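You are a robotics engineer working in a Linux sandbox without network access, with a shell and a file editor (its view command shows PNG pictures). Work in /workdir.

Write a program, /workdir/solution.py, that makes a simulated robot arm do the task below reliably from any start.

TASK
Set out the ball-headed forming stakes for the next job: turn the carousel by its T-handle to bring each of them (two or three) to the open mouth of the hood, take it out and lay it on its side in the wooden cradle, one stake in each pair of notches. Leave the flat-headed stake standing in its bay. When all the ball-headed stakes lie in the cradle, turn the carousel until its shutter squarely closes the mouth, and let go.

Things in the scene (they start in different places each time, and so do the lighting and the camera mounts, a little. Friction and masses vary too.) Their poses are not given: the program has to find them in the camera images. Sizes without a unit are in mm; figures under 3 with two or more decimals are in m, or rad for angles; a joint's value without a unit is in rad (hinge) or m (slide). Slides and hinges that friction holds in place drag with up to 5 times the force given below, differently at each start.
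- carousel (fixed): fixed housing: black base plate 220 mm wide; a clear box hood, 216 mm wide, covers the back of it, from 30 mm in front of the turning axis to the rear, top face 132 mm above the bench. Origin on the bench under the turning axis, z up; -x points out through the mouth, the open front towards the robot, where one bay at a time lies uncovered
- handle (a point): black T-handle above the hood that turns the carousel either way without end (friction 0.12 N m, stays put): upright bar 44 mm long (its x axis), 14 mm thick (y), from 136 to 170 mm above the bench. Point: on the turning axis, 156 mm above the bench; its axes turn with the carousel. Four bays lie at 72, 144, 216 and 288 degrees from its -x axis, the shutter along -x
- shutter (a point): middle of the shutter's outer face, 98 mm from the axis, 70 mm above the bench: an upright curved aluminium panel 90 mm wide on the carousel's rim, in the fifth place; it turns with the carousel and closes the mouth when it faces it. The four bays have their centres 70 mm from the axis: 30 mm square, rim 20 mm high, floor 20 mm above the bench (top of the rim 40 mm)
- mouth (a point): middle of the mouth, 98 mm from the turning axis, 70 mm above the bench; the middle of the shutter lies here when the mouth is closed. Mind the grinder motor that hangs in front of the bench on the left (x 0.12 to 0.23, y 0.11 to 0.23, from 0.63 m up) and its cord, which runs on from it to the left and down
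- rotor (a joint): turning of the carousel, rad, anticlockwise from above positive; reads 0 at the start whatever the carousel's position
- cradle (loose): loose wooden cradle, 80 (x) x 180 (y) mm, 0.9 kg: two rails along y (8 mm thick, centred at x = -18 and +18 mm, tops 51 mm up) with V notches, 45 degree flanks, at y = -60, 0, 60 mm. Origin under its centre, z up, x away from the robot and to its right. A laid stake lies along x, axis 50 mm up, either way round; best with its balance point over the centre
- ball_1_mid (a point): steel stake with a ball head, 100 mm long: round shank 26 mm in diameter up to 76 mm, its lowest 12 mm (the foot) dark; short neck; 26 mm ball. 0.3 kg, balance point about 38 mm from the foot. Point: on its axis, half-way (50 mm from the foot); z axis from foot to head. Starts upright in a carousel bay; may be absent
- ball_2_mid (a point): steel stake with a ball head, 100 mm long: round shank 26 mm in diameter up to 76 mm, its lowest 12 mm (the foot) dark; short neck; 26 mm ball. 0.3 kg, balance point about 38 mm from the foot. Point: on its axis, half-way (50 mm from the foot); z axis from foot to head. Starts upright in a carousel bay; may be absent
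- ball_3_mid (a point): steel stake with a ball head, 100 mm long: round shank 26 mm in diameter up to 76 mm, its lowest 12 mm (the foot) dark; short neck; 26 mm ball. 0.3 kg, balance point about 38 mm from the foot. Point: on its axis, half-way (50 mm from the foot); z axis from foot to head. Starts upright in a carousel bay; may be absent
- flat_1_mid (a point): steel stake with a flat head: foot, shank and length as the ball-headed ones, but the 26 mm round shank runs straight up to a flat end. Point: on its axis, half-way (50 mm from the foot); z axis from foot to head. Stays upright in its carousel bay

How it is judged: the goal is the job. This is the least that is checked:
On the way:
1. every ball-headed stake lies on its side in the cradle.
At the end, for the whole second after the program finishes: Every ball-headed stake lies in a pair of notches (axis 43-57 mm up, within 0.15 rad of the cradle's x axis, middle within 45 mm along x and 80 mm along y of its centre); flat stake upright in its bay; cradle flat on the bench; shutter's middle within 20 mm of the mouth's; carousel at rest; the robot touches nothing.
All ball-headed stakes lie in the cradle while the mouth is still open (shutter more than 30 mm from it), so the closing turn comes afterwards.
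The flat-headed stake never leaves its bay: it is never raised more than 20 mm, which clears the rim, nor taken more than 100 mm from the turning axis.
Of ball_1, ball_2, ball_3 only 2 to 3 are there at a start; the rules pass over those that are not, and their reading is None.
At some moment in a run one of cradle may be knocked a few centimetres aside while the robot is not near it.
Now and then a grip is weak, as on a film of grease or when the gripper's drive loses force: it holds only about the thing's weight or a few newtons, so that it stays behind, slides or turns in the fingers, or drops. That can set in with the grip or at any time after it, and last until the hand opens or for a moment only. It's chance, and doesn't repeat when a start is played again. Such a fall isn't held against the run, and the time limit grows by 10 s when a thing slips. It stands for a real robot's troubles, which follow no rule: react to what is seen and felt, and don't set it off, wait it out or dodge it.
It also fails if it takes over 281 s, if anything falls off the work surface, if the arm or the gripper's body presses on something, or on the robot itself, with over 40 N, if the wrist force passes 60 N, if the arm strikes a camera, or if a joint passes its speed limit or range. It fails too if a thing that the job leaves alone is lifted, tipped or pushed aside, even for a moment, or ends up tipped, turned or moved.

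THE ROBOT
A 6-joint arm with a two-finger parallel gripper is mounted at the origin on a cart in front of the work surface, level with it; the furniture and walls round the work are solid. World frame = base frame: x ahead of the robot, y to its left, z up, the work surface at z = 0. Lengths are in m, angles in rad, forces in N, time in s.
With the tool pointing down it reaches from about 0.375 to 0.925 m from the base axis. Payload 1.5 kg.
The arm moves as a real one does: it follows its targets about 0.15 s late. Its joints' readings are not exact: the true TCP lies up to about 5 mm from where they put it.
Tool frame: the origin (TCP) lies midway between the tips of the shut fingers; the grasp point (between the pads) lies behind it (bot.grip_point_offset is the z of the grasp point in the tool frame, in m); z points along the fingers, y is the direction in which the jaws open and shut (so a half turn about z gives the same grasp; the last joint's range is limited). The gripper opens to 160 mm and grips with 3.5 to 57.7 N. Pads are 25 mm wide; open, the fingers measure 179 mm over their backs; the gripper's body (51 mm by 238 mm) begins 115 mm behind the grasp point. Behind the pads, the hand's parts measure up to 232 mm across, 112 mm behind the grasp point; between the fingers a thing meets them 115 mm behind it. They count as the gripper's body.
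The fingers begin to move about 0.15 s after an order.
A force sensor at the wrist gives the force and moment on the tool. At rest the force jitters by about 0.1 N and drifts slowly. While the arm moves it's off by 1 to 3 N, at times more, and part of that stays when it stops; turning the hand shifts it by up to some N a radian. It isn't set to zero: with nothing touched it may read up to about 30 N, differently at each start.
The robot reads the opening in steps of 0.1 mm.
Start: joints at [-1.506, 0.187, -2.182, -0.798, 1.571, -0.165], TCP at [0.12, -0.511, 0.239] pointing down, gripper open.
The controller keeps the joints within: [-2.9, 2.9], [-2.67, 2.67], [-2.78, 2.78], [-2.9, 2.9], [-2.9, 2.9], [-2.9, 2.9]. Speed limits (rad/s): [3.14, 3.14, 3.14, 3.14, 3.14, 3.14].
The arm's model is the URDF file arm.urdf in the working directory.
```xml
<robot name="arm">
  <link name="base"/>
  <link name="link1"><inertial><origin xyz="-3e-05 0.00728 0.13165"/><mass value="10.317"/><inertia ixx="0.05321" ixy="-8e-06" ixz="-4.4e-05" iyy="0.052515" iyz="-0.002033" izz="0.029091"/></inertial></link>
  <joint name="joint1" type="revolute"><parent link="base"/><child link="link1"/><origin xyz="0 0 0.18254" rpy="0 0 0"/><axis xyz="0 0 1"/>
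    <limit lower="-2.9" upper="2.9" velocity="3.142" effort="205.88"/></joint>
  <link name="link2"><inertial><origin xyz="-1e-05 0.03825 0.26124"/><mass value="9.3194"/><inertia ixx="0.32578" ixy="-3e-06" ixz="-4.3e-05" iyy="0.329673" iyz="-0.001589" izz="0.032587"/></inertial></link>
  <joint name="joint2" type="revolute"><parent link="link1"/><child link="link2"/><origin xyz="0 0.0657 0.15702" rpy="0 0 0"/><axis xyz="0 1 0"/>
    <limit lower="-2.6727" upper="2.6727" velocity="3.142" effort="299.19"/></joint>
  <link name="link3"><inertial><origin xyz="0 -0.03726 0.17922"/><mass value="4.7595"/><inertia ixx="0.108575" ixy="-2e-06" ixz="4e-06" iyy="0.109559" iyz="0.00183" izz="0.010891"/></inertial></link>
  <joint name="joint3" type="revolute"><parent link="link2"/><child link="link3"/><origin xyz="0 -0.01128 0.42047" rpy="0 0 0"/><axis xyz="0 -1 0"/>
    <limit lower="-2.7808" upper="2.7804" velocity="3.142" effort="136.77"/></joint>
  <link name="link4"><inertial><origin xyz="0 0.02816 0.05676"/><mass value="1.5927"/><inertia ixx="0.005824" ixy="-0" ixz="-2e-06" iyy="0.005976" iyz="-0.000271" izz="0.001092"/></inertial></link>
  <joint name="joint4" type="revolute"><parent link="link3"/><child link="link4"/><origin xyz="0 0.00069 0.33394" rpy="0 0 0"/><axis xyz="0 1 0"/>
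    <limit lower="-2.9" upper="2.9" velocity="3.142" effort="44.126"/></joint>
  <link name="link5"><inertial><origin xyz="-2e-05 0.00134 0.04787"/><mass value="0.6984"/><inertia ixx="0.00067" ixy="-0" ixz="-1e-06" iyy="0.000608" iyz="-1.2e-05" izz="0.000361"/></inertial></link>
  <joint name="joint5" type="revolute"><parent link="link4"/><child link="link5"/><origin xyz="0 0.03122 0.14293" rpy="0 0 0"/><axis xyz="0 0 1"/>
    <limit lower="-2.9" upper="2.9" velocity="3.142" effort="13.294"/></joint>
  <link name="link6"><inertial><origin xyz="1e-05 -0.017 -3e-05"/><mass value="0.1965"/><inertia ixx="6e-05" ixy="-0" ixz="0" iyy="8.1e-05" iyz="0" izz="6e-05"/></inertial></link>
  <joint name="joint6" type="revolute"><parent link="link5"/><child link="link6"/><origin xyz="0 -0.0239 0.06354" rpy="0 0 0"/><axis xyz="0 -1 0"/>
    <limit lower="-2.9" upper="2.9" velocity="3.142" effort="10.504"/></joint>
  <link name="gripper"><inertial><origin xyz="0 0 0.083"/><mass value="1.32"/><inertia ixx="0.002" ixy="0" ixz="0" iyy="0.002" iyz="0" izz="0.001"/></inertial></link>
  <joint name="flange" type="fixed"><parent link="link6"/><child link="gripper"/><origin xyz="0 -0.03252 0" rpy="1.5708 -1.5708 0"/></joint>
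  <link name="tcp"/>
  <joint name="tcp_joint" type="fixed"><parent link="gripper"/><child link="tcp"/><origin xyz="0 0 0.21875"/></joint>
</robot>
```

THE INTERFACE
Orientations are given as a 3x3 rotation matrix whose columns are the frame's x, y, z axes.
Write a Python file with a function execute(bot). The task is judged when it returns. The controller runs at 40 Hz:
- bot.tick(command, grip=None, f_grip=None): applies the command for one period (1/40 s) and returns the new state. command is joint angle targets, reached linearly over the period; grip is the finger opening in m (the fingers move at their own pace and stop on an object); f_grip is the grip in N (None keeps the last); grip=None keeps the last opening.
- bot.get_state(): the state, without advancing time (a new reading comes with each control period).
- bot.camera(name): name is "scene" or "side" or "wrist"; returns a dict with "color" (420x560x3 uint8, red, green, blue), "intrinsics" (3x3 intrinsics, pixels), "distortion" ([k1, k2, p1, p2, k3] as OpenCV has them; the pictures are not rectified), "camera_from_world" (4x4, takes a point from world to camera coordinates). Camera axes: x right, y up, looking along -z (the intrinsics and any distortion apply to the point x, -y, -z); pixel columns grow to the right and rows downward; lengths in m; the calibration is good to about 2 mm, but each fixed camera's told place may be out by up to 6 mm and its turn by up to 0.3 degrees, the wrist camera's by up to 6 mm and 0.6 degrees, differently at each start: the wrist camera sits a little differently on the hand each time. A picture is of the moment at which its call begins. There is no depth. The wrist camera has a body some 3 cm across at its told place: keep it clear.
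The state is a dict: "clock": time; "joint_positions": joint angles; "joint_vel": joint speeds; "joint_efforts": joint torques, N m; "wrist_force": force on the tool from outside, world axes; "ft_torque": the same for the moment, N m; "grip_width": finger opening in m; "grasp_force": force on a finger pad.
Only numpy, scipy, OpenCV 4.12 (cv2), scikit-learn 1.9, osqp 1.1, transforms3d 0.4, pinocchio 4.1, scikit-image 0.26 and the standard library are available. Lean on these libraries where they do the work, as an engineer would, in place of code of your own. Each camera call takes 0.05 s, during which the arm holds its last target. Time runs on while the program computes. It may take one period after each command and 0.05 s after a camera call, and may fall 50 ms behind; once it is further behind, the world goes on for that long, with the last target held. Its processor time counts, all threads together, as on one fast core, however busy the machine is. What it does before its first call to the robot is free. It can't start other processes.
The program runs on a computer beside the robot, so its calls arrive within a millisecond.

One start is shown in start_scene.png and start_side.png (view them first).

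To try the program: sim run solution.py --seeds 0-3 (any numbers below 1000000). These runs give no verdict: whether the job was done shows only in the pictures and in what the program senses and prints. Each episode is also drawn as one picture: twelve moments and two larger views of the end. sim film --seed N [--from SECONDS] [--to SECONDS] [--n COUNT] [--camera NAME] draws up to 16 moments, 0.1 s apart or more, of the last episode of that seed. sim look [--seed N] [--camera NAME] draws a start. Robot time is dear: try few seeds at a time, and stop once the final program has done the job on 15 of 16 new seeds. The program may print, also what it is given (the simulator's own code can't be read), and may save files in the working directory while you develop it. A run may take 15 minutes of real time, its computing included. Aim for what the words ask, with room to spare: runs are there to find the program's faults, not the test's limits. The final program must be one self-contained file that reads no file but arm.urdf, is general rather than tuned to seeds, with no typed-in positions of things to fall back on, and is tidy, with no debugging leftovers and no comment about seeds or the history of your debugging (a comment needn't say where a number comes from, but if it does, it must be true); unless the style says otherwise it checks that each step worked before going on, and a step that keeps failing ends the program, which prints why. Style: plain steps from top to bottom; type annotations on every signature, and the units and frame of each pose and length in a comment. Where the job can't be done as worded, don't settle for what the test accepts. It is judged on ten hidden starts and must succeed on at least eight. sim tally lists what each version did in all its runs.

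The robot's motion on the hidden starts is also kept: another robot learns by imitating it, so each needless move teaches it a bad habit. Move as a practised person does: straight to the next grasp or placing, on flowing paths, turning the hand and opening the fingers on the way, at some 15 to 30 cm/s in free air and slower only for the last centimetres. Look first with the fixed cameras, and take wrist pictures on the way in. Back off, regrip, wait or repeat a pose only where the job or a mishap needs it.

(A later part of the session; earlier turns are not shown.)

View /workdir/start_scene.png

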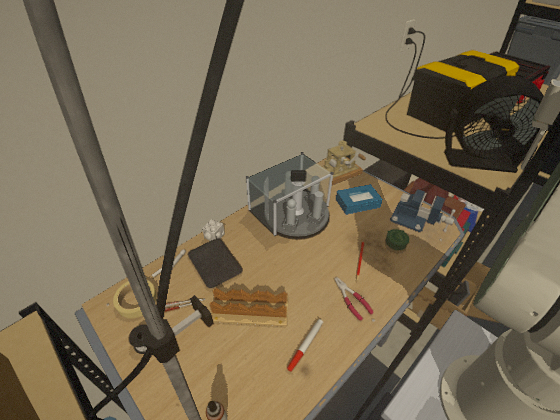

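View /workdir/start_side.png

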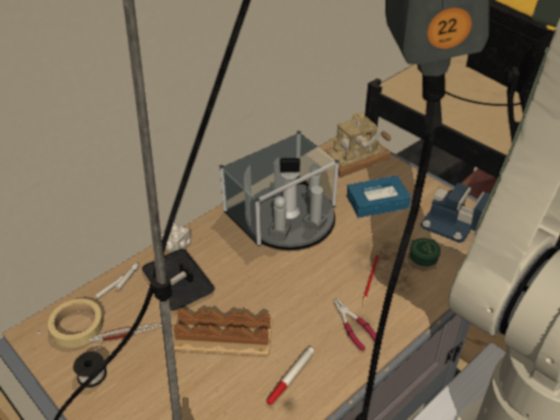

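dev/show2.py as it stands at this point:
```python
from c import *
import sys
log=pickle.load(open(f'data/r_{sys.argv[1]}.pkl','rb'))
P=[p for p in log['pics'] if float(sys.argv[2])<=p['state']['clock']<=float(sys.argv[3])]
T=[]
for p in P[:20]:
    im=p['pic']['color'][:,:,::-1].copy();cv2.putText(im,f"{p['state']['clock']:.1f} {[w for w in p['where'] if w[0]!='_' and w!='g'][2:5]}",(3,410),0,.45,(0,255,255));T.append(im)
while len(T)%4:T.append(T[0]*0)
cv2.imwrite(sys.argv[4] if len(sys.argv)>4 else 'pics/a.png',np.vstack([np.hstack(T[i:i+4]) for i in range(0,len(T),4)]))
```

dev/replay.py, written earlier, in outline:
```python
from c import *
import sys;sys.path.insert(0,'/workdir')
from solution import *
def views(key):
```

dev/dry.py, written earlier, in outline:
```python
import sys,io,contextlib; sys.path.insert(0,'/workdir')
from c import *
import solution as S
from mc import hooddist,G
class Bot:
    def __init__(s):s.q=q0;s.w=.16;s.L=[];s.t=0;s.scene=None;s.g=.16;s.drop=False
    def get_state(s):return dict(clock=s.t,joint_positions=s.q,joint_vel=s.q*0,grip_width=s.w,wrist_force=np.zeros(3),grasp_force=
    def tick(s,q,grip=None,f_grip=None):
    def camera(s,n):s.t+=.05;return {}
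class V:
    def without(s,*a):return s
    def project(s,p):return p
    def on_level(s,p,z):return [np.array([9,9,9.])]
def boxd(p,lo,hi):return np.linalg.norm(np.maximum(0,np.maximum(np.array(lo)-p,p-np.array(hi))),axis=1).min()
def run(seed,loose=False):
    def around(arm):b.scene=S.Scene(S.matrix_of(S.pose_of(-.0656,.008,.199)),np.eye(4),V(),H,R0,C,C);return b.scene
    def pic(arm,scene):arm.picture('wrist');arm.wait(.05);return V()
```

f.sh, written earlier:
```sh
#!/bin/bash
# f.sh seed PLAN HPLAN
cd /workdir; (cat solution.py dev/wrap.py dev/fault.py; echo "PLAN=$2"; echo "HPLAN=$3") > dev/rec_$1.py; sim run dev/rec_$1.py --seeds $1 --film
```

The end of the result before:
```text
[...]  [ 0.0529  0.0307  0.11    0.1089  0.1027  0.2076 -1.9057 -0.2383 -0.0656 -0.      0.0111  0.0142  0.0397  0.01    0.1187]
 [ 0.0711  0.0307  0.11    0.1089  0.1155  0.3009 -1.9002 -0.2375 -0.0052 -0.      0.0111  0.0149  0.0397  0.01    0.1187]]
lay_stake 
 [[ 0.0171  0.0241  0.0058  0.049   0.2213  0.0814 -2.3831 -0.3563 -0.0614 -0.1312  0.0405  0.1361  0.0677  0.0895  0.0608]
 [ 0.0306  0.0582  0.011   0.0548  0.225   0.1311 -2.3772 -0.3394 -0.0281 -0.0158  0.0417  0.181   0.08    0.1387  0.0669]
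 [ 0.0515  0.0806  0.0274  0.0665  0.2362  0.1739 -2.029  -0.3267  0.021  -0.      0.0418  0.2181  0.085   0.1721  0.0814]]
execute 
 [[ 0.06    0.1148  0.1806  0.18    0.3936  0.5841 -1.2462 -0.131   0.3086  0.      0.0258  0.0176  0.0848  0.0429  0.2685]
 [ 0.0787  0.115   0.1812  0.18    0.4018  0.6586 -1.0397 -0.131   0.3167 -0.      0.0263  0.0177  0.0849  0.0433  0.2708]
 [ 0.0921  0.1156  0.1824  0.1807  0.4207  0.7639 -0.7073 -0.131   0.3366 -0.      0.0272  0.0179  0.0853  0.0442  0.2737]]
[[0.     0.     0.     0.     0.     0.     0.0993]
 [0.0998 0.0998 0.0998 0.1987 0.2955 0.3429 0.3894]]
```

```bash
cd /workdir && (dev/f.sh 30 "[(0.03,0.95,0.3),(0.03,1.5,0.3),(0.03,1.85,0.3)]" "[]" &
dev/f.sh 32 "[(0.03,0.7,0.3),(0.03,2.05,0.3),(0.0265,1.3,0.08)]" "[]" & wait)
```

```text
seed 32: ran (24.59 s, 0.37 s of it while the program computed)
  peaks (forces smoothed over 0.04 s; joint_speed as a share of its limit): {'wrist_N': 8.71, 'joint_speed': 0.59}
  printed:
    the stake fell
    stopped: a stake has fallen and is nowhere to be seen on the bench
    log 054682
seed 32 drawn, picture: /workdir/pics/film_29_32.png
1 run
seed 30: ran (76.88 s, 0.86 s of it while the program computed)
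  peaks (forces smoothed over 0.04 s; joint_speed as a share of its limit): {'wrist_N': 25.15, 'joint_speed': 0.64}
  printed:
    the stake fell
    the stake fell
    the stake has slid in the fingers
    the stake cannot be laid level with this grip; putting it down to take it anew
    done: 3 stakes lie in the cradle and the shutter is closed
    log 029662
seed 30 drawn, picture: /workdir/pics/film_28_30.png
1 run
```

```bash
cd /workdir && for k in 029662 054682; do echo == $k; grep -vE "read_heads|next_slot|fit_handle|look_at" data/n_$k.txt | cut -c1-90 | head -120; done; python dev/show2.py 029662 28 77 pics/a.png; python dev/show2.py 054682 8 16 pics/a2.png
```

View /workdir/pics/a.png

View /workdir/pics/a2.png

```text
== 029662
0.1 find_housing 0.85 [0.6524, -0.1184, 0.0, -0.1047, 0.0]
0.1 fit_cradle 0.95 [0.4858, 0.1685, 0.0, -0.8877, 0.0]
5.2 GRIP None
6.1 twist_handle -0.09 True
8.3 fit_ball 0.74 [0.5804, -0.1085, 0.0674, 0.0, 0.0]
9.7 GRIP (0.03, 0.95, 0.3)
10.2 still_held True
11.3 fit_cradle 0.95 [0.4854, 0.1684, 0.0, -0.8879, 0.0]
13.5 fit_ball 0.19 [0.5776, -0.1106, 0.0688, 0.0, 0.0]
13.6 fit_cradle 0.97 [0.4861, 0.1684, 0.0, -0.885, 0.0]
13.6 fit_laid 0.25 [0.026, 0.057, 0.05, 0.0, -1.5708]
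13.6 fit_laid 0.32 [0.026, 0.0015, 0.05, 0.0, -1.5708]
13.6 fit_laid 0.27 [0.028, -0.0585, 0.05, 0.0, -1.5708]
13.6 fit_loose 0.68 [0.5709, 0.0125, 0.013, 0.5616, 1.5708]
13.6 fit_loose 0.59 [0.5685, 0.0113, 0.013, 3.7237, 1.5708]
13.6 fit_loose 0.07 [0.5324, 0.0496, 0.05, 0.0, 0.0]
14.0 fit_cradle 0.94 [0.486, 0.1683, 0.0, -0.8848, 0.0]
14.0 fit_laid 0.25 [0.026, 0.0585, 0.05, 0.0, -1.5708]
14.0 fit_laid 0.29 [0.026, 0.0015, 0.05, 0.0, -1.5708]
14.0 fit_laid 0.27 [0.026, -0.0615, 0.05, 0.0, -1.5708]
14.0 fit_loose 0.68 [0.571, 0.0126, 0.013, 0.5598, 1.5708]
14.0 fit_loose 0.58 [0.5686, 0.0114, 0.013, 3.7148, 1.5708]
14.0 fit_loose 0.11 [0.5368, 0.0522, 0.05, 0.0, 0.0]
16.1 fit_loose 0.71 [0.5673, 0.0146, 0.013, 0.5979, 1.5708]
16.1 fit_loose 0.56 [0.5609, 0.0103, 0.013, 3.7401, 1.5708]
18.3 GRIP None
20.5 fit_cradle 0.94 [0.486, 0.1687, 0.0, -0.894, 0.0]
21.0 fit_held 0.73 [-0.0057, 0.0, -0.0003, 0.0, -0.838]
21.1 fit_cradle 0.96 [0.4843, 0.1681, -0.0005, -0.8741, 0.0]
22.6 set_down above lowest 0.0043
23.0 fit_laid 0.99 [-0.014, 0.06, 0.05, 0.0, -1.5708]
26.1 GRIP None
27.5 twist_handle -1.24 True
29.3 fit_ball 0.72 [0.5799, -0.1095, 0.0675, 0.0, 0.0]
30.7 GRIP (0.03, 1.5, 0.3)
31.3 still_held True
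32.4 fit_cradle 0.95 [0.4857, 0.1689, 0.0, -0.885, 0.0]
35.5 fit_ball 0.22 [0.5787, -0.1109, 0.0688, 0.0, 0.0]
35.5 fit_cradle 0.97 [0.4863, 0.1688, 0.0, -0.8895, 0.0]
35.5 fit_laid 0.98 [-0.006, 0.06, 0.05, 0.0, 1.5708]
35.5 fit_laid 0.61 [0.032, 0.0015, 0.05, 0.0, 1.5708]
35.5 fit_laid 0.27 [0.024, -0.063, 0.05, 0.0, -1.5708]
35.5 fit_loose 0.58 [0.5529, 0.1024, 0.013, -0.7111, 1.5708]
35.5 fit_loose 0.57 [0.5486, 0.1059, 0.013, 2.4298, 1.5708]
35.5 fit_loose 0.57 [0.5344, 0.1173, 0.05, 0.0, 0.0]
35.9 fit_cradle 0.94 [0.4864, 0.1688, 0.0, -0.8885, 0.0]
35.9 fit_laid 0.97 [-0.006, 0.0585, 0.05, 0.0, 1.5708]
35.9 fit_laid 0.62 [0.03, 0.0015, 0.05, 0.0, 1.5708]
35.9 fit_laid 0.31 [0.026, -0.0615, 0.05, 0.0, -1.5708]
35.9 fit_loose 0.60 [0.5532, 0.1022, 0.013, -0.7112, 1.5708]
35.9 fit_loose 0.59 [0.5483, 0.1061, 0.013, 2.4276, 1.5708]
35.9 fit_loose 0.56 [0.5345, 0.1171, 0.05, 0.0, 0.0]
37.8 fit_loose 0.79 [0.5488, 0.1047, 0.013, -0.6987, 1.5708]
37.8 fit_loose 0.68 [0.5438, 0.1089, 0.013, 2.4431, 1.5708]
37.8 fit_loose 0.12 [0.5352, 0.1107, 0.05, 0.0, 0.0]
39.9 GRIP None
41.4 fit_cradle 0.95 [0.4858, 0.1696, 0.0, -0.8894, 0.0]
42.0 fit_held 0.80 [0.0158, -0.0, -0.0126, 0.0, 2.0535]
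42.0 fit_cradle 1.00 [0.4834, 0.1687, -0.0005, -0.88, 0.0]
43.4 set_down above lowest 0.0062
43.8 fit_laid 0.98 [-0.014, 0.06, 0.05, 0.0, -1.5708]
43.8 fit_laid 0.92 [0.002, 0.0, 0.05, 0.0, -1.5708]
46.8 GRIP None
48.2 twist_handle -1.25 True
50.2 fit_ball 0.79 [0.5802, -0.109, 0.0673, 0.0, 0.0]
51.6 GRIP (0.03, 1.85, 0.3)
52.2 still_held True
53.3 fit_cradle 0.94 [0.4853, 0.1693, 0.0, -0.8877, 0.0]
54.0 fit_held 0.32 [0.0372, 0.0, -0.0415, 0.0, 2.2038]
54.0 fit_cradle 0.97 [0.482, 0.1701, -0.0005, -0.8796, 0.0]
58.1 set_down above lowest 0.0000
59.7 fit_ball 0.21 [0.5814, -0.1061, 0.0687, 0.0, 0.0]
59.8 fit_cradle 0.93 [0.4856, 0.1695, 0.0, -0.8893, 0.0]
59.8 fit_laid 0.96 [-0.012, 0.06, 0.05, 0.0, -1.5708]
59.8 fit_laid 1.00 [0.006, 0.0, 0.05, 0.0, -1.5708]
59.8 fit_laid 0.51 [0.026, -0.063, 0.05, 0.0, -1.5708]
59.8 fit_loose 0.49 [0.4854, 0.0659, 0.013, -0.7278, 1.5708]
59.8 fit_loose 0.51 [0.496, 0.0566, 0.013, 2.447, 1.5708]
59.8 fit_loose 0.51 [0.4734, 0.0812, 0.05, 0.0, 0.0]
60.1 fit_cradle 0.94 [0.4857, 0.1695, 0.0, -0.8894, 0.0]
60.1 fit_laid 0.96 [-0.012, 0.06, 0.05, 0.0, -1.5708]
60.1 fit_laid 0.99 [0.014, -0.0015, 0.05, 0.0, 1.5708]
60.1 fit_laid 0.51 [0.026, -0.063, 0.05, 0.0, -1.5708]
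60.1 fit_loose 0.50 [0.4856, 0.0656, 0.013, -0.7282, 1.5708]
60.1 fit_loose 0.51 [0.4957, 0.0567, 0.013, 2.4406, 1.5708]
60.1 fit_loose 0.53 [0.4733, 0.0814, 0.05, 0.0, 0.0]
60.5 fit_cradle 0.94 [0.4857, 0.1695, 0.0, -0.8899, 0.0]
60.5 fit_laid 0.95 [-0.012, 0.06, 0.05, 0.0, -1.5708]
60.5 fit_laid 1.00 [0.006, 0.0, 0.05, 0.0, -1.5708]
60.5 fit_laid 0.49 [0.026, -0.063, 0.05, 0.0, -1.5708]
60.5 fit_loose 0.47 [0.4855, 0.0658, 0.013, -0.727, 1.5708]
60.5 fit_loose 0.52 [0.4957, 0.0568, 0.013, 2.4452, 1.5708]
60.5 fit_loose 0.51 [0.4731, 0.0814, 0.05, 0.0, 0.0]
60.9 fit_cradle 0.94 [0.4856, 0.1695, 0.0, -0.8886, 0.0]
60.9 fit_laid 0.96 [-0.004, 0.06, 0.05, 0.0, 1.5708]
60.9 fit_laid 0.99 [0.006, 0.0, 0.05, 0.0, -1.5708]
60.9 fit_laid 0.49 [0.026, -0.063, 0.05, 0.0, -1.5708]
60.9 fit_loose 0.47 [0.4855, 0.066, 0.013, -0.7234, 1.5708]
60.9 fit_loose 0.51 [0.4959, 0.0569, 0.013, 2.4404, 1.5708]
60.9 fit_loose 0.53 [0.473, 0.0819, 0.05, 0.0, 0.0]
61.3 fit_cradle 0.94 [0.4857, 0.1695, 0.0, -0.8889, 0.0]
61.3 fit_laid 0.97 [-0.004, 0.06, 0.05, 0.0, 1.5708]
61.3 fit_laid 1.00 [0.006, 0.0, 0.05, 0.0, -1.5708]
61.3 fit_laid 0.51 [0.026, -0.063, 0.05, 0.0, -1.5708]
61.3 fit_loose 0.48 [0.4853, 0.0662, 0.013, -0.7272, 1.5708]
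61.3 fit_loose 0.52 [0.496, 0.0566, 0.013, 2.4477, 1.5708]
61.3 fit_loose 0.53 [0.4733, 0.0813, 0.05, 0.0, 0.0]
63.0 fit_loose 0.35 [0.4619, 0.094, 0.05, 0.0, 0.0]
63.0 fit_loose 0.70 [0.4773, 0.0714, 0.013, 2.434, 1.5708]
63.0 fit_loose 0.69 [0.4821, 0.0673, 0.013, -0.7055, 1.5708]
63.0 fit_loose 0.42 [0.4666, 0.0881, 0.06, -0.7495, 1.5708]
65.9 GRIP None
67.3 fit_cradle 0.94 [0.4852, 0.1691, 0.0, -0.8989, 0.0]
67.9 fit_held 0.56 [-0.0054, -0.0, -0.0014, 0.0, -1.0881]
67.9 fit_cradle 0.98 [0.4826, 0.1686, -0.0005, -0.8859, 0.0]
69.4 set_down above lowest 0.0047
69.8 fit_laid 0.91 [-0.014, 0.0615, 0.05, 0.0, -1.5708]
69.8 fit_laid 0.97 [0.01, 0.0015, 0.05, 0.0, 1.5708]
69.8 fit_laid 0.78 [-0.014, -0.06, 0.05, 0.0, 1.5708]
73.1 GRIP None
== 054682
0.1 find_housing 0.78 [0.6454, -0.1143, 0.0, -0.157, 0.0]
0.1 fit_cradle 0.98 [0.4756, 0.1671, 0.0, -0.8212, 0.0]
4.4 fit_ball 0.31 [0.5854, -0.0854, 0.0669, 0.0, 0.0]
7.7 GRIP None
9.4 twist_handle 1.47 True
11.1 fit_ball 0.73 [0.5771, -0.0955, 0.0675, 0.0, 0.0]
12.5 GRIP (0.03, 0.7, 0.3)
13.0 still_held True
13.9 fit_cradle 0.96 [0.4753, 0.1668, 0.0, -0.8207, 0.0]
15.7 fit_ball 0.20 [0.5789, -0.0985, 0.0691, 0.0, 0.0]
15.8 fit_cradle 0.97 [0.4754, 0.1669, 0.0, -0.8211, 0.0]
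15.8 fit_laid 0.31 [0.024, 0.0585, 0.05, 0.0, -1.5708]
15.8 fit_laid 0.33 [-0.004, 0.0015, 0.05, 0.0, 1.5708]
15.8 fit_laid 0.29 [0.024, -0.063, 0.05, 0.0, -1.5708]
16.2 fit_cradle 0.97 [0.4755, 0.167, 0.0, -0.8206, 0.0]
16.2 fit_laid 0.29 [0.024, 0.06, 0.05, 0.0, -1.5708]
16.2 fit_laid 0.33 [-0.004, 0.0015, 0.05, 0.0, 1.5708]
16.2 fit_laid 0.29 [-0.008, -0.0615, 0.05, 0.0, -1.5708]
16.6 fit_cradle 0.97 [0.4754, 0.1669, 0.0, -0.82, 0.0]
16.6 fit_laid 0.28 [0.024, 0.0585, 0.05, 0.0, -1.5708]
16.6 fit_laid 0.31 [-0.004, 0.0015, 0.05, 0.0, 1.5708]
16.6 fit_laid 0.28 [0.024, -0.0615, 0.05, 0.0, -1.5708]
16.9 fit_cradle 0.97 [0.4754, 0.1669, 0.0, -0.8203, 0.0]
16.9 fit_laid 0.29 [0.024, 0.06, 0.05, 0.0, -1.5708]
16.9 fit_laid 0.31 [0.024, 0.0, 0.05, 0.0, -1.5708]
16.9 fit_laid 0.28 [0.024, -0.063, 0.05, 0.0, -1.5708]
17.3 fit_cradle 0.97 [0.4755, 0.1669, 0.0, -0.8209, 0.0]
17.3 fit_laid 0.28 [-0.008, 0.057, 0.05, 0.0, -1.5708]
17.3 fit_laid 0.32 [-0.004, 0.003, 0.05, 0.0, 1.5708]
17.3 fit_laid 0.30 [0.03, -0.06, 0.05, 0.0, 1.5708]
17.7 fit_cradle 0.97 [0.4754, 0.1669, 0.0, -0.8204, 0.0]
17.7 fit_laid 0.28 [-0.008, 0.057, 0.05, 0.0, -1.5708]
17.7 fit_laid 0.30 [-0.004, 0.0015, 0.05, 0.0, 1.5708]
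17.7 fit_laid 0.29 [0.03, -0.0585, 0.05, 0.0, 1.5708]
18.1 fit_cradle 0.97 [0.4754, 0.1669, 0.0, -0.8214, 0.0]
18.1 fit_laid 0.28 [0.024, 0.0585, 0.05, 0.0, -1.5708]
18.1 fit_laid 0.31 [-0.004, 0.0015, 0.05, 0.0, 1.5708]
18.1 fit_laid 0.30 [0.024, -0.0615, 0.05, 0.0, -1.5708]
18.4 fit_cradle 0.97 [0.4755, 0.167, 0.0, -0.8206, 0.0]
18.4 fit_laid 0.27 [0.024, 0.06, 0.05, 0.0, -1.5708]
18.4 fit_laid 0.30 [0.026, 0.0015, 0.05, 0.0, -1.5708]
18.4 fit_laid 0.29 [-0.01, -0.0585, 0.05, 0.0, -1.5708]
18.8 fit_cradle 0.97 [0.4754, 0.1669, 0.0, -0.8204, 0.0]
18.8 fit_laid 0.30 [0.024, 0.0585, 0.05, 0.0, -1.5708]
18.8 fit_laid 0.30 [-0.004, 0.0015, 0.05, 0.0, 1.5708]
18.8 fit_laid 0.29 [0.022, -0.06, 0.05, 0.0, -1.5708]
19.2 fit_cradle 0.97 [0.4755, 0.1669, 0.0, -0.8204, 0.0]
19.2 fit_laid 0.30 [-0.008, 0.057, 0.05, 0.0, -1.5708]
19.2 fit_laid 0.31 [-0.004, 0.0015, 0.05, 0.0, 1.5708]
19.2 fit_laid 0.30 [0.024, -0.063, 0.05, 0.0, -1.5708]
19.6 fit_cradle 0.97 [0.4754, 0.1668, 0.0, -0.8206, 0.0]
19.6 fit_laid 0.29 [0.024, 0.0615, 0.05, 0.0, -1.5708]
19.6 fit_laid 0.31 [-0.004, 0.003, 0.05, 0.0, 1.5708]
19.6 fit_laid 0.29 [0.024, -0.0615, 0.05, 0.0, -1.5708]
19.9 fit_cradle 0.97 [0.4754, 0.1669, 0.0, -0.8207, 0.0]
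19.9 fit_laid 0.29 [0.024, 0.06, 0.05, 0.0, -1.5708]
19.9 fit_laid 0.32 [-0.004, 0.003, 0.05, 0.0, 1.5708]
19.9 fit_laid 0.30 [-0.004, -0.0585, 0.05, 0.0, 1.5708]
20.3 fit_cradle 0.97 [0.4755, 0.1669, 0.0, -0.8207, 0.0]
20.3 fit_laid 0.28 [0.024, 0.0615, 0.05, 0.0, -1.5708]
20.3 fit_laid 0.32 [-0.004, 0.0015, 0.05, 0.0, 1.5708]
20.3 fit_laid 0.31 [0.03, -0.06, 0.05, 0.0, 1.5708]
20.7 fit_cradle 0.97 [0.4754, 0.1669, 0.0, -0.8209, 0.0]
20.7 fit_laid 0.28 [-0.008, 0.057, 0.05, 0.0, -1.5708]
20.7 fit_laid 0.30 [-0.004, 0.0015, 0.05, 0.0, 1.5708]
20.7 fit_laid 0.28 [-0.002, -0.0585, 0.05, 0.0, 1.5708]
21.1 fit_cradle 0.97 [0.4755, 0.167, 0.0, -0.8208, 0.0]
21.1 fit_laid 0.28 [0.024, 0.0615, 0.05, 0.0, -1.5708]
21.1 fit_laid 0.30 [-0.006, -0.003, 0.05, 0.0, 1.5708]
21.1 fit_laid 0.29 [-0.008, -0.06, 0.05, 0.0, -1.5708]
21.4 fit_cradle 0.97 [0.4754, 0.1668, 0.0, -0.8209, 0.0]
21.4 fit_laid 0.29 [-0.008, 0.057, 0.05, 0.0, -1.5708]
21.4 fit_laid 0.30 [-0.004, 0.003, 0.05, 0.0, 1.5708]
21.4 fit_laid 0.29 [0.024, -0.0615, 0.05, 0.0, -1.5708]
21.8 fit_cradle 0.97 [0.4755, 0.167, 0.0, -0.8208, 0.0]
21.8 fit_laid 0.28 [0.024, 0.06, 0.05, 0.0, -1.5708]
21.8 fit_laid 0.34 [-0.004, 0.0015, 0.05, 0.0, 1.5708]
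21.8 fit_laid 0.29 [-0.008, -0.0615, 0.05, 0.0, -1.5708]
22.2 fit_cradle 0.97 [0.4754, 0.1669, 0.0, -0.8205, 0.0]
22.2 fit_laid 0.29 [0.024, 0.0585, 0.05, 0.0, -1.5708]
22.2 fit_laid 0.31 [-0.004, 0.0015, 0.05, 0.0, 1.5708]
22.2 fit_laid 0.30 [-0.008, -0.0615, 0.05, 0.0, -1.5708]
22.6 fit_cradle 0.97 [0.4754, 0.1669, 0.0, -0.821, 0.0]
22.6 fit_laid 0.28 [-0.008, 0.057, 0.05, 0.0, -1.5708]
22.6 fit_laid 0.32 [-0.004, 0.0015, 0.05, 0.0, 1.5708]
22.6 fit_laid 0.30 [0.026, -0.06, 0.05, 0.0, -1.5708]
22.9 fit_cradle 0.97 [0.4754, 0.1669, 0.0, -0.8211, 0.0]
22.9 fit_laid 0.27 [0.024, 0.06, 0.05, 0.0, -1.5708]
22.9 fit_laid 0.32 [-0.004, 0.0015, 0.05, 0.0, 1.5708]
22.9 fit_laid 0.30 [-0.008, -0.0615, 0.05, 0.0, -1.5708]
```

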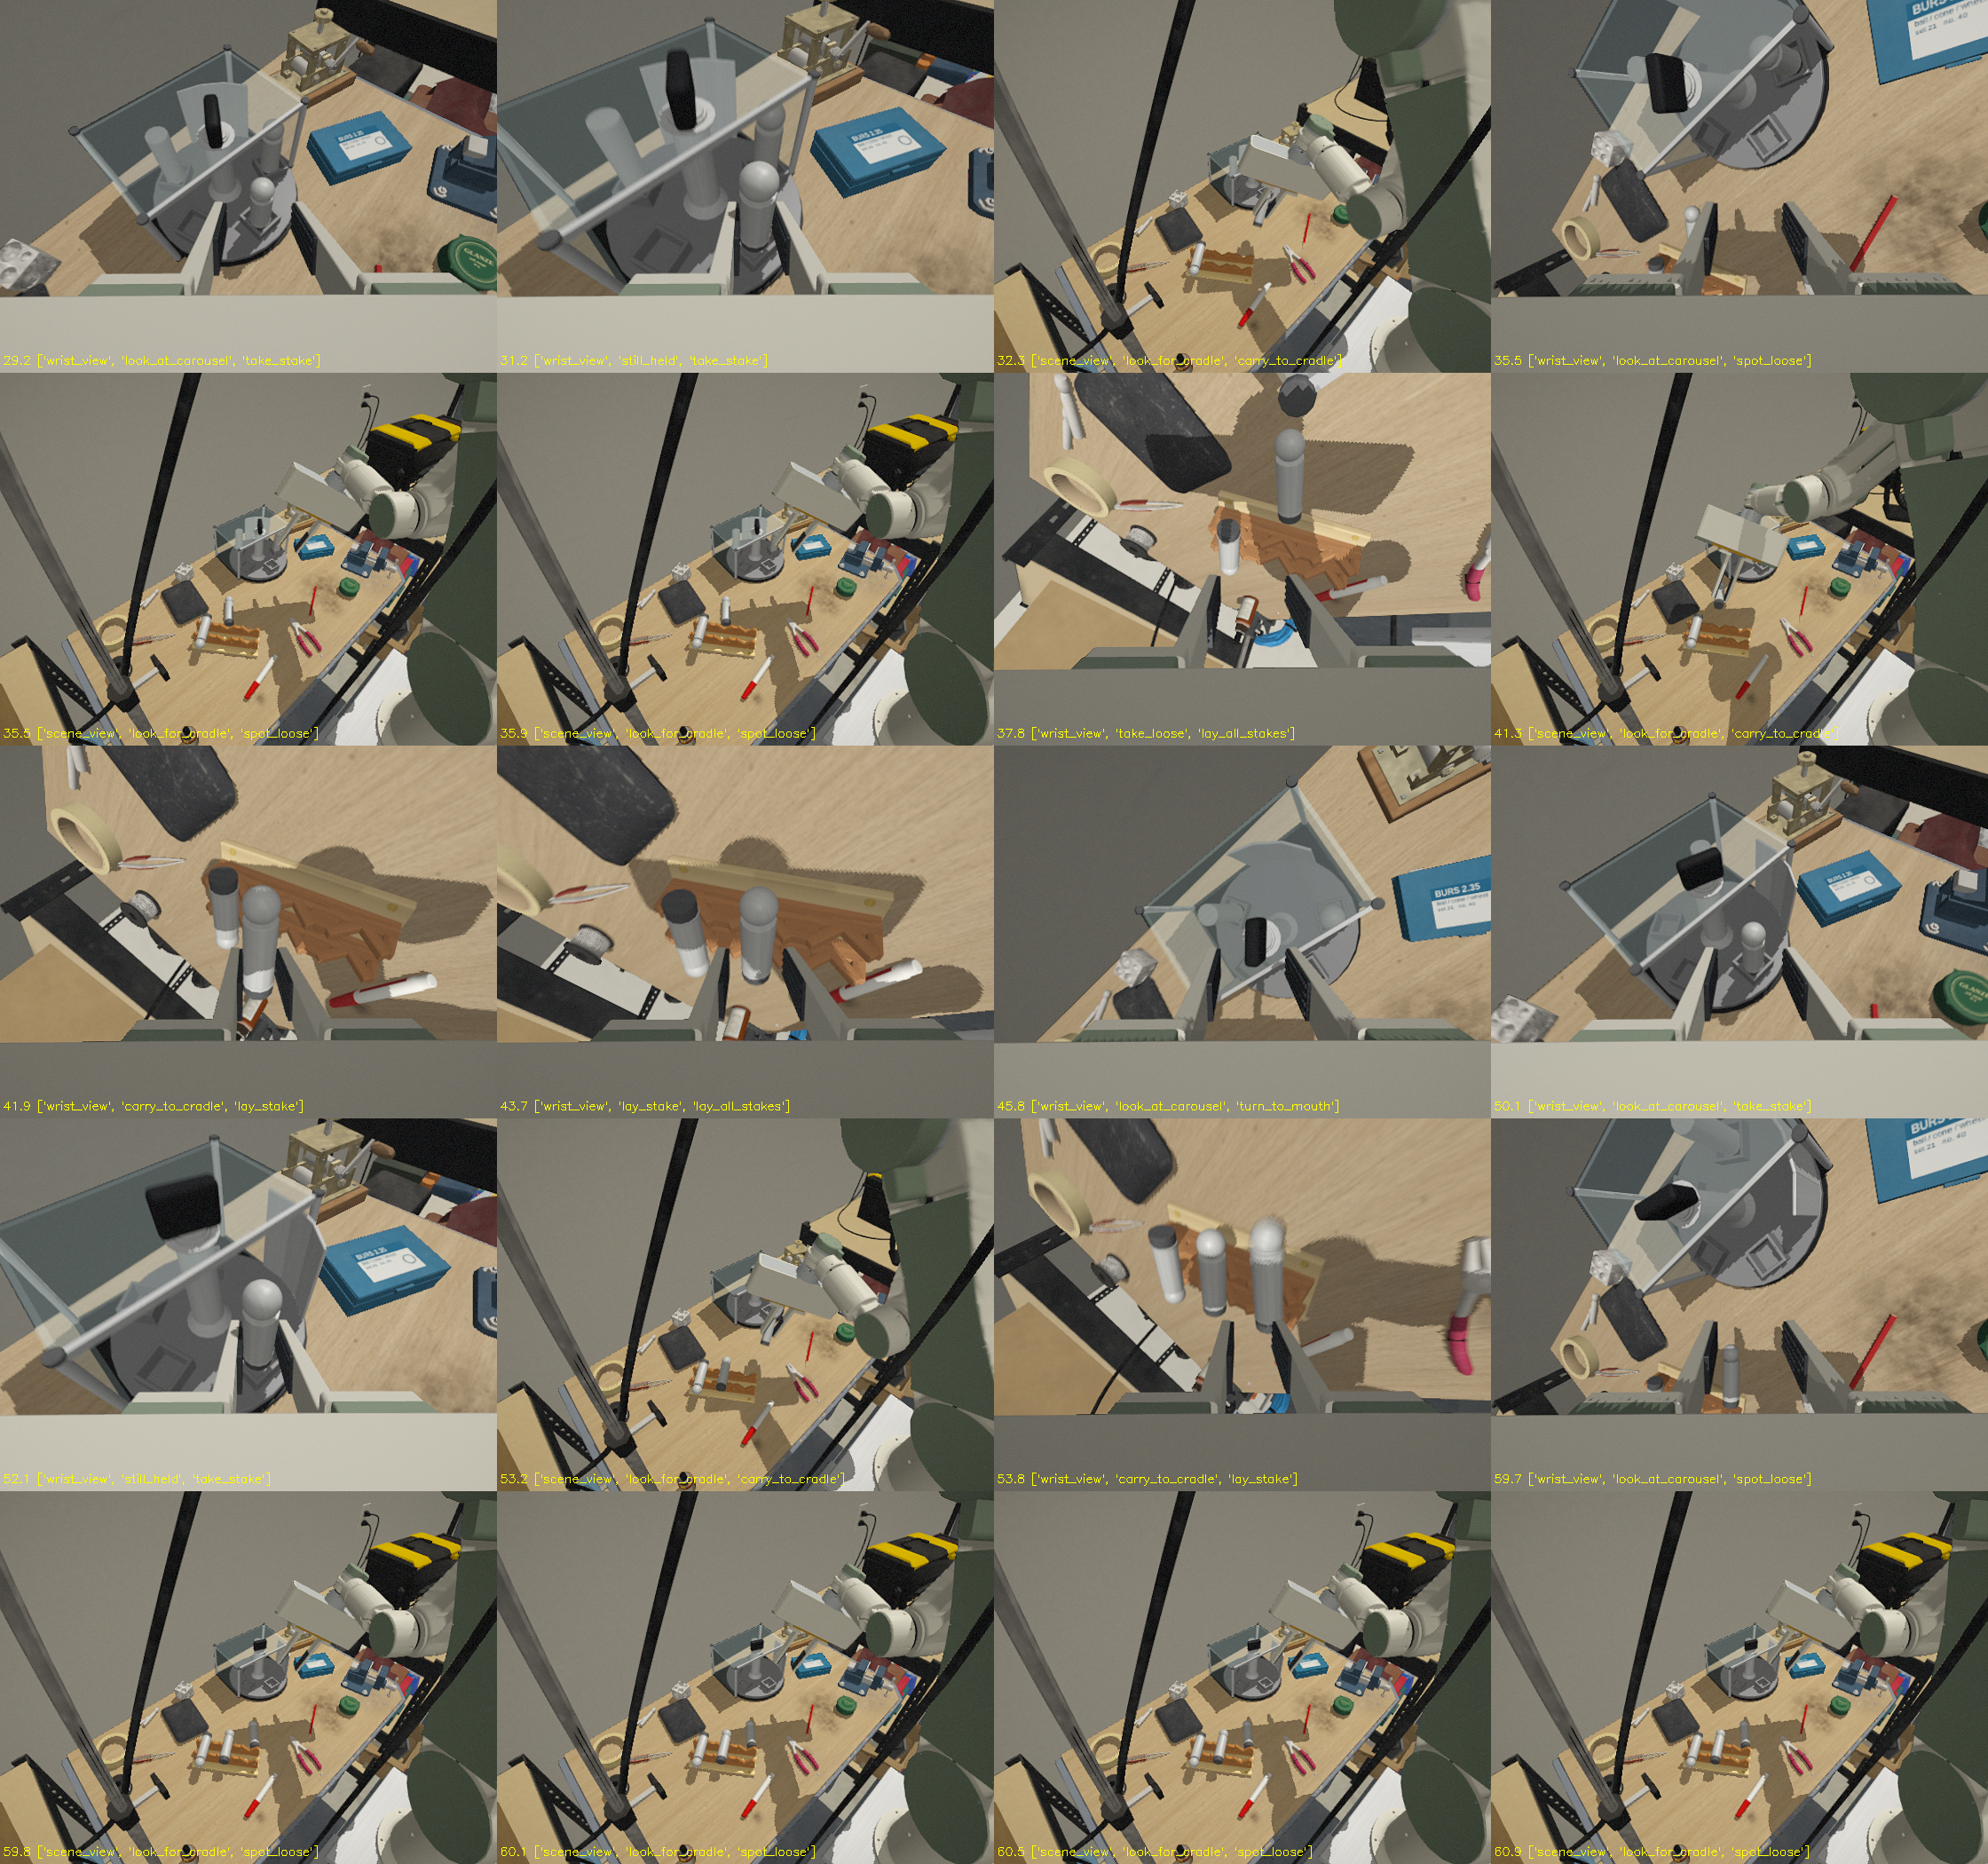

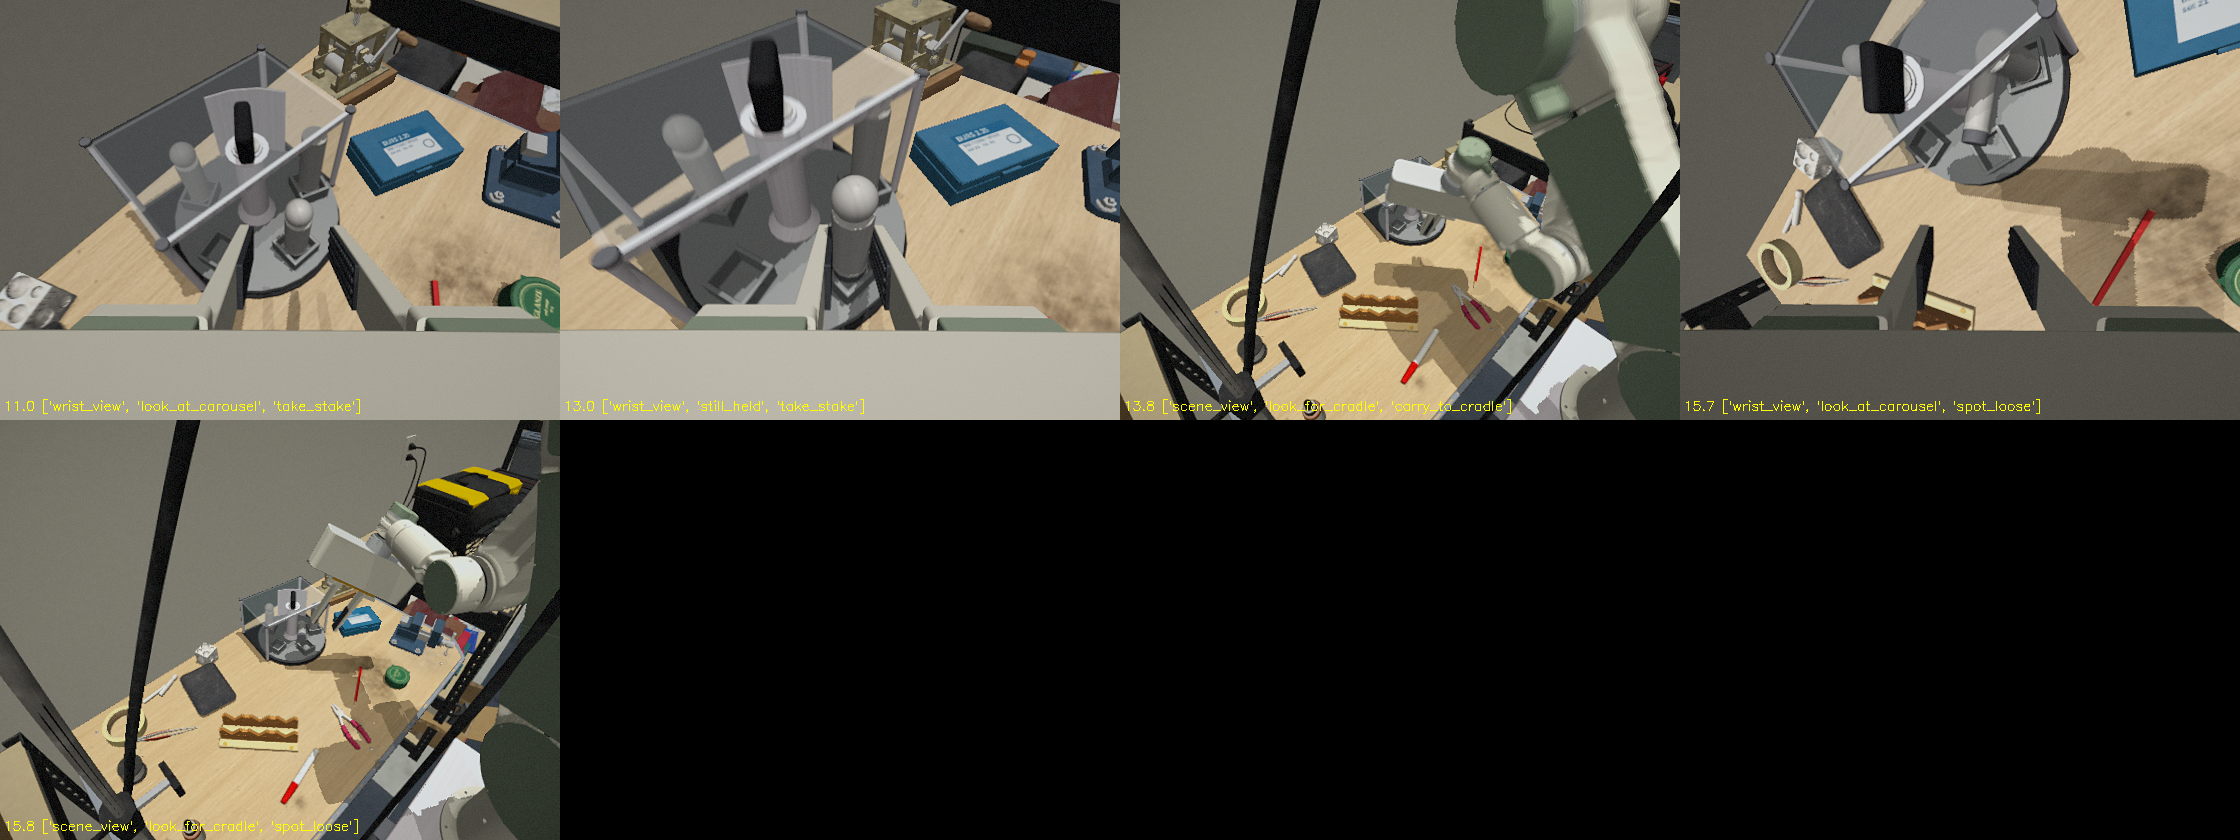

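```bash
cd /workdir && head -32 data/n_054682.txt | cut -c1-110; python - <<'E'
import sys;sys.path.insert(0,'dev')
from replay import *
V,H,C,m,q=views('054682');T=[]
for v in V[:3]:
    a,h=fit_housing(v,H,.015,.04,.004);b,r=fit_handle(v,h)
    r=max((r,r+(0,0,0,np.pi,0,0)),key=lambda r:read_heads(v,h,r).max(1).sum());print(read_heads(v,h,r).round(2).tolist())
    im=cv2.resize(v.color[:,:,::-1],None,fx=3,fy=3,interpolation=cv2.INTER_CUBIC)
    for k in range(1,5):
        p=bay_pose(r,k);draw(im,v,outline(v,p,[BALL_HEAD,SHOULDER],ANY_EDGE,gap=4),p,3)
    c=(v.project(placed(h,(0,0,.1)))*3).astype(int);T.append(im[max(c[1]-350,0):max(c[1]-350,0)+700,c[0]-350:c[0]+350])
cv2.imwrite('pics/a.png',np.hstack(T))
E
```

View /workdir/pics/a.png

```text
0.1 find_housing 0.78 [0.6454, -0.1143, 0.0, -0.157, 0.0]
0.1 fit_cradle 0.98 [0.4756, 0.1671, 0.0, -0.8212, 0.0]
2.9 fit_handle 1.00 [0.6509, -0.0999, -0.0056, 0.8584, 0.0]
2.9 read_heads [[0.04, 0.02], [-0.12, -0.17], [0.07, -0.25], [0.11, 0.07]]
2.9 read_heads [[-0.21, -0.36], [-0.13, -0.25], [-0.18, -0.31], [-0.13, -0.32]]
2.9 look_at_carousel [0.6509, -0.0999, -0.0056, -0.1583] off 1.017
2.9 next_slot 4 of [3, 4]
2.9 next_slot 4 of [3, 4]
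4.4 fit_handle 1.00 [0.6478, -0.1074, -0.0031, 0.8907, 0.0]
4.4 read_heads [[-0.0, -0.03], [-0.33, -0.21], [0.18, -0.15], [-0.05, 0.42]]
4.4 read_heads [[-0.14, -0.31], [-0.24, -0.34], [-0.23, -0.31], [-0.07, -0.15]]
4.4 look_at_carousel [0.6478, -0.1074, -0.0031, -0.1664] off 1.057
4.4 fit_ball 0.31 [0.5854, -0.0854, 0.0669, 0.0, 0.0]
5.0 next_slot 3 of [1, 3]
5.0 next_slot 3 of [1, 3]
6.7 fit_handle 1.00 [0.6477, -0.1072, -0.001, 0.8746, 0.0]
6.8 read_heads [[0.35, -0.15], [-0.0, -0.0], [0.07, -0.07], [-0.07, 0.29]]
6.8 read_heads [[-0.11, -0.03], [-0.14, -0.26], [-0.19, -0.13], [-0.16, -0.31]]
6.8 look_at_carousel [0.6477, -0.1072, -0.001, -0.1638] off 1.038
7.7 GRIP None
9.4 twist_handle 1.47 True
9.9 next_slot 3 of [1, 3]
9.9 next_slot 3 of [1, 3]
11.1 fit_handle 1.00 [0.6469, -0.1068, -0.0025, 2.3661, 0.0]
11.1 read_heads [[0.4, -0.2], [-0.11, -0.2], [0.38, -0.09], [-0.07, 0.12]]
11.1 read_heads [[-0.19, -0.24], [-0.3, -0.37], [-0.31, -0.32], [-0.37, -0.31]]
11.1 look_at_carousel [0.6469, -0.1068, -0.0025, -0.164] off 2.530
11.1 fit_ball 0.73 [0.5771, -0.0955, 0.0675, 0.0, 0.0]
12.5 GRIP (0.03, 0.7, 0.3)
13.0 still_held True
13.9 fit_cradle 0.96 [0.4753, 0.1668, 0.0, -0.8207, 0.0]
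15.7 fit_handle 1.00 [0.6471, -0.1082, -0.0009, 2.3593, 0.0]
[[0.56, 0.56], [0.04, 0.02], [-0.12, -0.17], [0.07, -0.25], [0.11, 0.07]]
[[0.54, 0.54], [-0.0, -0.03], [-0.33, -0.2], [0.17, -0.14], [-0.05, 0.42]]
[[0.75, 0.75], [0.35, -0.14], [-0.0, -0.0], [0.07, -0.07], [-0.07, 0.3]]
```

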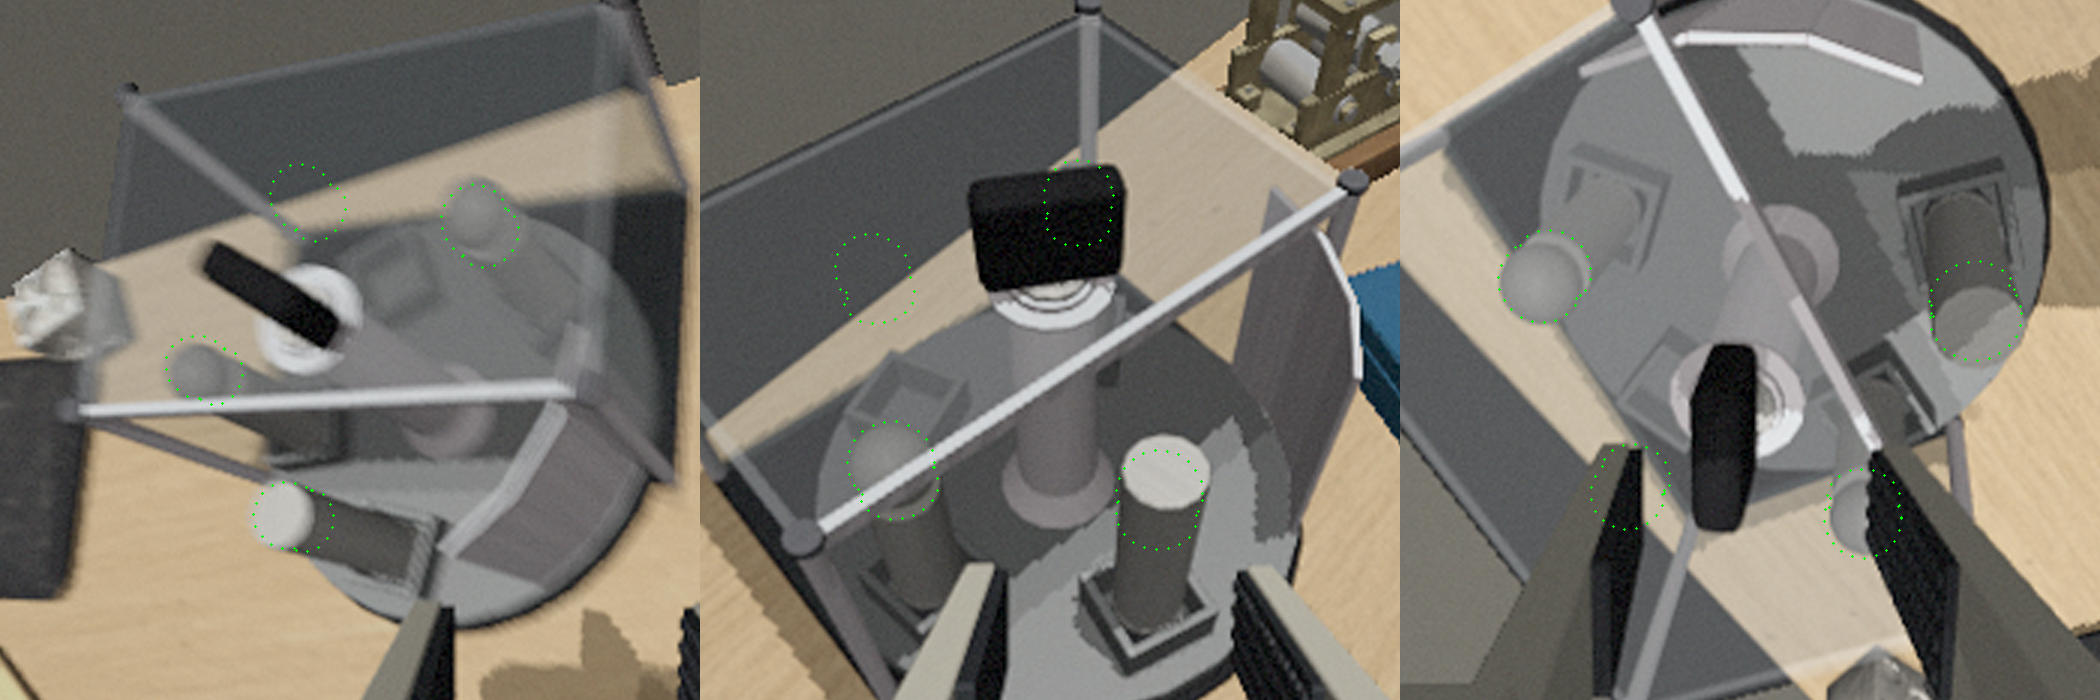

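```bash
cd /workdir && cat > dev/surv.py <<'E'
from dry import *
import itertools
V_,H_,C_,m,_=__import__('replay').views('054682')
def proj(q,P):
    l=S.moved(m@np.linalg.inv(fk(q)),P);return l[:,:2]*(1,-1)/-l[:,2:]*298+(280,210)
def trial(pt,lean,ml,L,sp=0.0,msp=None):
    O=[]
    for car in ((.64,-.135,-.25),(.685,-.088,0),(.66,-.11,-.12)):
        H=S.pose_of(*car[:2],0,car[2]);b=Bot();b.tick=lambda q,grip,f_grip:(b.L.append(q),setattr(b,'q',q),b.get_state())[-1]
        arm=S.Arm(b);near=np.r_[S.placed(H,pt),lean,sp]
        middle=np.r_[(arm.goal[:3]+near[:3])/2*(1.12,1.12,1),ml,sp if msp is None else msp]
        arm.start(middle,speed=.16);arm.run(arm.time_left()/2);arm.start(near,speed=.15);arm.run(L)
        P=S.placed(H,S.grid((-.07,.07),(-.07,.07),(.11,)));q1,q0=b.L[-5],b.L[-6]
        O.append(np.r_[np.linalg.norm(proj(q1,P)-proj(q0,P),axis=1).mean()*40,np.linalg.norm(fk(q1)[:3,3]-fk(q0)[:3,3])*40,proj(q1,P).mean(0),S.hand_of(fk(q1))-np.r_[car[:2],0,0,0,0],np.abs(np.diff(b.L,axis=0)).max()*40,min(S.elbow_room(q) for q in b.L),(S.JOINT_LIMITS-np.abs(b.L)).min()])
    return np.mean(O,0).round(2)
np.set_printoptions(linewidth=200,suppress=True)
print('old',trial((-.08,-.06,.185),(-.5,-.4),(-.1,-.08),.55,0,-.11))
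for lean,ml,L in itertools.product(((-.5,-.4),(-.4,-.25),(-.35,-.15)),((-.6,-.6),(-.75,-.7),(-.65,-.75)),(.55,.42)):
    print(lean,ml,L,trial((-.08,-.06,.185),lean,ml,L))
E
python dev/surv.py
```

```text
old [223.61   0.23 239.79 137.78  -0.13  -0.09   0.19  -0.41  -0.33  -0.02   0.71   0.18   0.44]
(-0.5, -0.4) (-0.6, -0.6) 0.55 [116.68   0.23 257.6  152.56  -0.13  -0.09   0.19  -0.52  -0.44   0.     1.32   0.18   0.42]
(-0.5, -0.4) (-0.6, -0.6) 0.42 [105.18   0.18 267.35 162.    -0.11  -0.08   0.19  -0.51  -0.42   0.     1.32   0.18   0.42]
(-0.5, -0.4) (-0.75, -0.7) 0.55 [ 93.36   0.23 260.84 157.1   -0.13  -0.09   0.19  -0.55  -0.46   0.     1.56   0.18   0.41]
(-0.5, -0.4) (-0.75, -0.7) 0.42 [ 89.14   0.18 269.07 164.47  -0.11  -0.08   0.19  -0.53  -0.44   0.     1.56   0.18   0.41]
(-0.5, -0.4) (-0.65, -0.75) 0.55 [ 98.56   0.23 261.85 154.33  -0.13  -0.09   0.19  -0.53  -0.47   0.     1.6    0.19   0.43]
(-0.5, -0.4) (-0.65, -0.75) 0.42 [ 92.63   0.18 269.67 162.93  -0.11  -0.08   0.19  -0.52  -0.44   0.     1.6    0.19   0.43]
(-0.4, -0.25) (-0.6, -0.6) 0.55 [111.65   0.23 240.87 140.42  -0.13  -0.09   0.19  -0.44  -0.32   0.     1.36   0.18   0.42]
(-0.4, -0.25) (-0.6, -0.6) 0.42 [103.42   0.18 250.24 149.74  -0.11  -0.08   0.19  -0.42  -0.29   0.     1.36   0.18   0.42]
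(-0.4, -0.25) (-0.75, -0.7) 0.55 [ 87.93   0.23 244.27 145.07  -0.13  -0.09   0.19  -0.47  -0.35   0.     1.68   0.18   0.4 ]
(-0.4, -0.25) (-0.75, -0.7) 0.42 [ 86.87   0.18 252.03 152.26  -0.11  -0.08   0.19  -0.44  -0.31   0.     1.68   0.18   0.4 ]
(-0.4, -0.25) (-0.65, -0.75) 0.55 [ 93.27   0.23 245.23 142.3   -0.13  -0.09   0.19  -0.45  -0.36   0.     1.69   0.19   0.43]
(-0.4, -0.25) (-0.65, -0.75) 0.42 [ 90.55   0.18 252.61 150.71  -0.11  -0.08   0.19  -0.43  -0.31   0.     1.69   0.19   0.43]
(-0.35, -0.15) (-0.6, -0.6) 0.55 [109.05   0.23 229.65 133.86  -0.13  -0.09   0.19  -0.4   -0.25   0.     1.44   0.18   0.41]
(-0.35, -0.15) (-0.6, -0.6) 0.42 [102.81   0.18 238.75 143.2   -0.11  -0.08   0.19  -0.38  -0.21   0.     1.44   0.18   0.41]
(-0.35, -0.15) (-0.75, -0.7) 0.55 [ 85.44   0.23 233.17 138.59  -0.13  -0.09   0.19  -0.44  -0.27   0.     1.78   0.18   0.39]
(-0.35, -0.15) (-0.75, -0.7) 0.42 [ 85.88   0.18 240.6  145.76  -0.11  -0.08   0.19  -0.4   -0.22   0.     1.78   0.18   0.39]
(-0.35, -0.15) (-0.65, -0.75) 0.55 [ 90.69   0.23 234.1  135.81  -0.13  -0.09   0.19  -0.41  -0.28   0.     1.77   0.19   0.42]
(-0.35, -0.15) (-0.65, -0.75) 0.42 [ 89.72   0.18 241.17 144.21  -0.11  -0.08   0.19  -0.39  -0.22   0.     1.77   0.19   0.42]
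```

```bash
cd /workdir && python - <<'E'
s=open('dev/surv.py').read();i=s.index('for lean,ml,L')
open('dev/surv.py','w').write(s[:i]+'''for lean,L in itertools.product(((-.45,-.35),),(.45,.35,.25,.15)):
    print(lean,L,trial((-.08,-.06,.185),lean,lean,L), trial((-.10,-.07,.185),lean,lean,L)[:4])
''')
E
python dev/surv.py
```

```text
old [223.61   0.23 239.79 137.78  -0.13  -0.09   0.19  -0.41  -0.33  -0.02   0.71   0.18   0.44]
(-0.45, -0.35) 0.45 [137.1    0.19 255.06 151.29  -0.11  -0.08   0.19  -0.45  -0.35   0.     1.1    0.18   0.42] [134.41   0.2  249.34 133.91]
(-0.45, -0.35) 0.35 [111.04   0.15 264.05 159.28  -0.1   -0.07   0.19  -0.45  -0.35   0.     1.1    0.18   0.42] [109.8    0.15 258.53 141.4 ]
(-0.45, -0.35) 0.25 [ 79.33   0.1  270.84 165.29  -0.09  -0.06   0.19  -0.45  -0.35  -0.     1.1    0.18   0.42] [ 79.13   0.11 265.51 147.08]
(-0.45, -0.35) 0.15 [ 46.48   0.06 275.18 169.15  -0.09  -0.05   0.19  -0.45  -0.35  -0.     1.1    0.18   0.42] [ 46.78   0.06 270.02 150.77]
```

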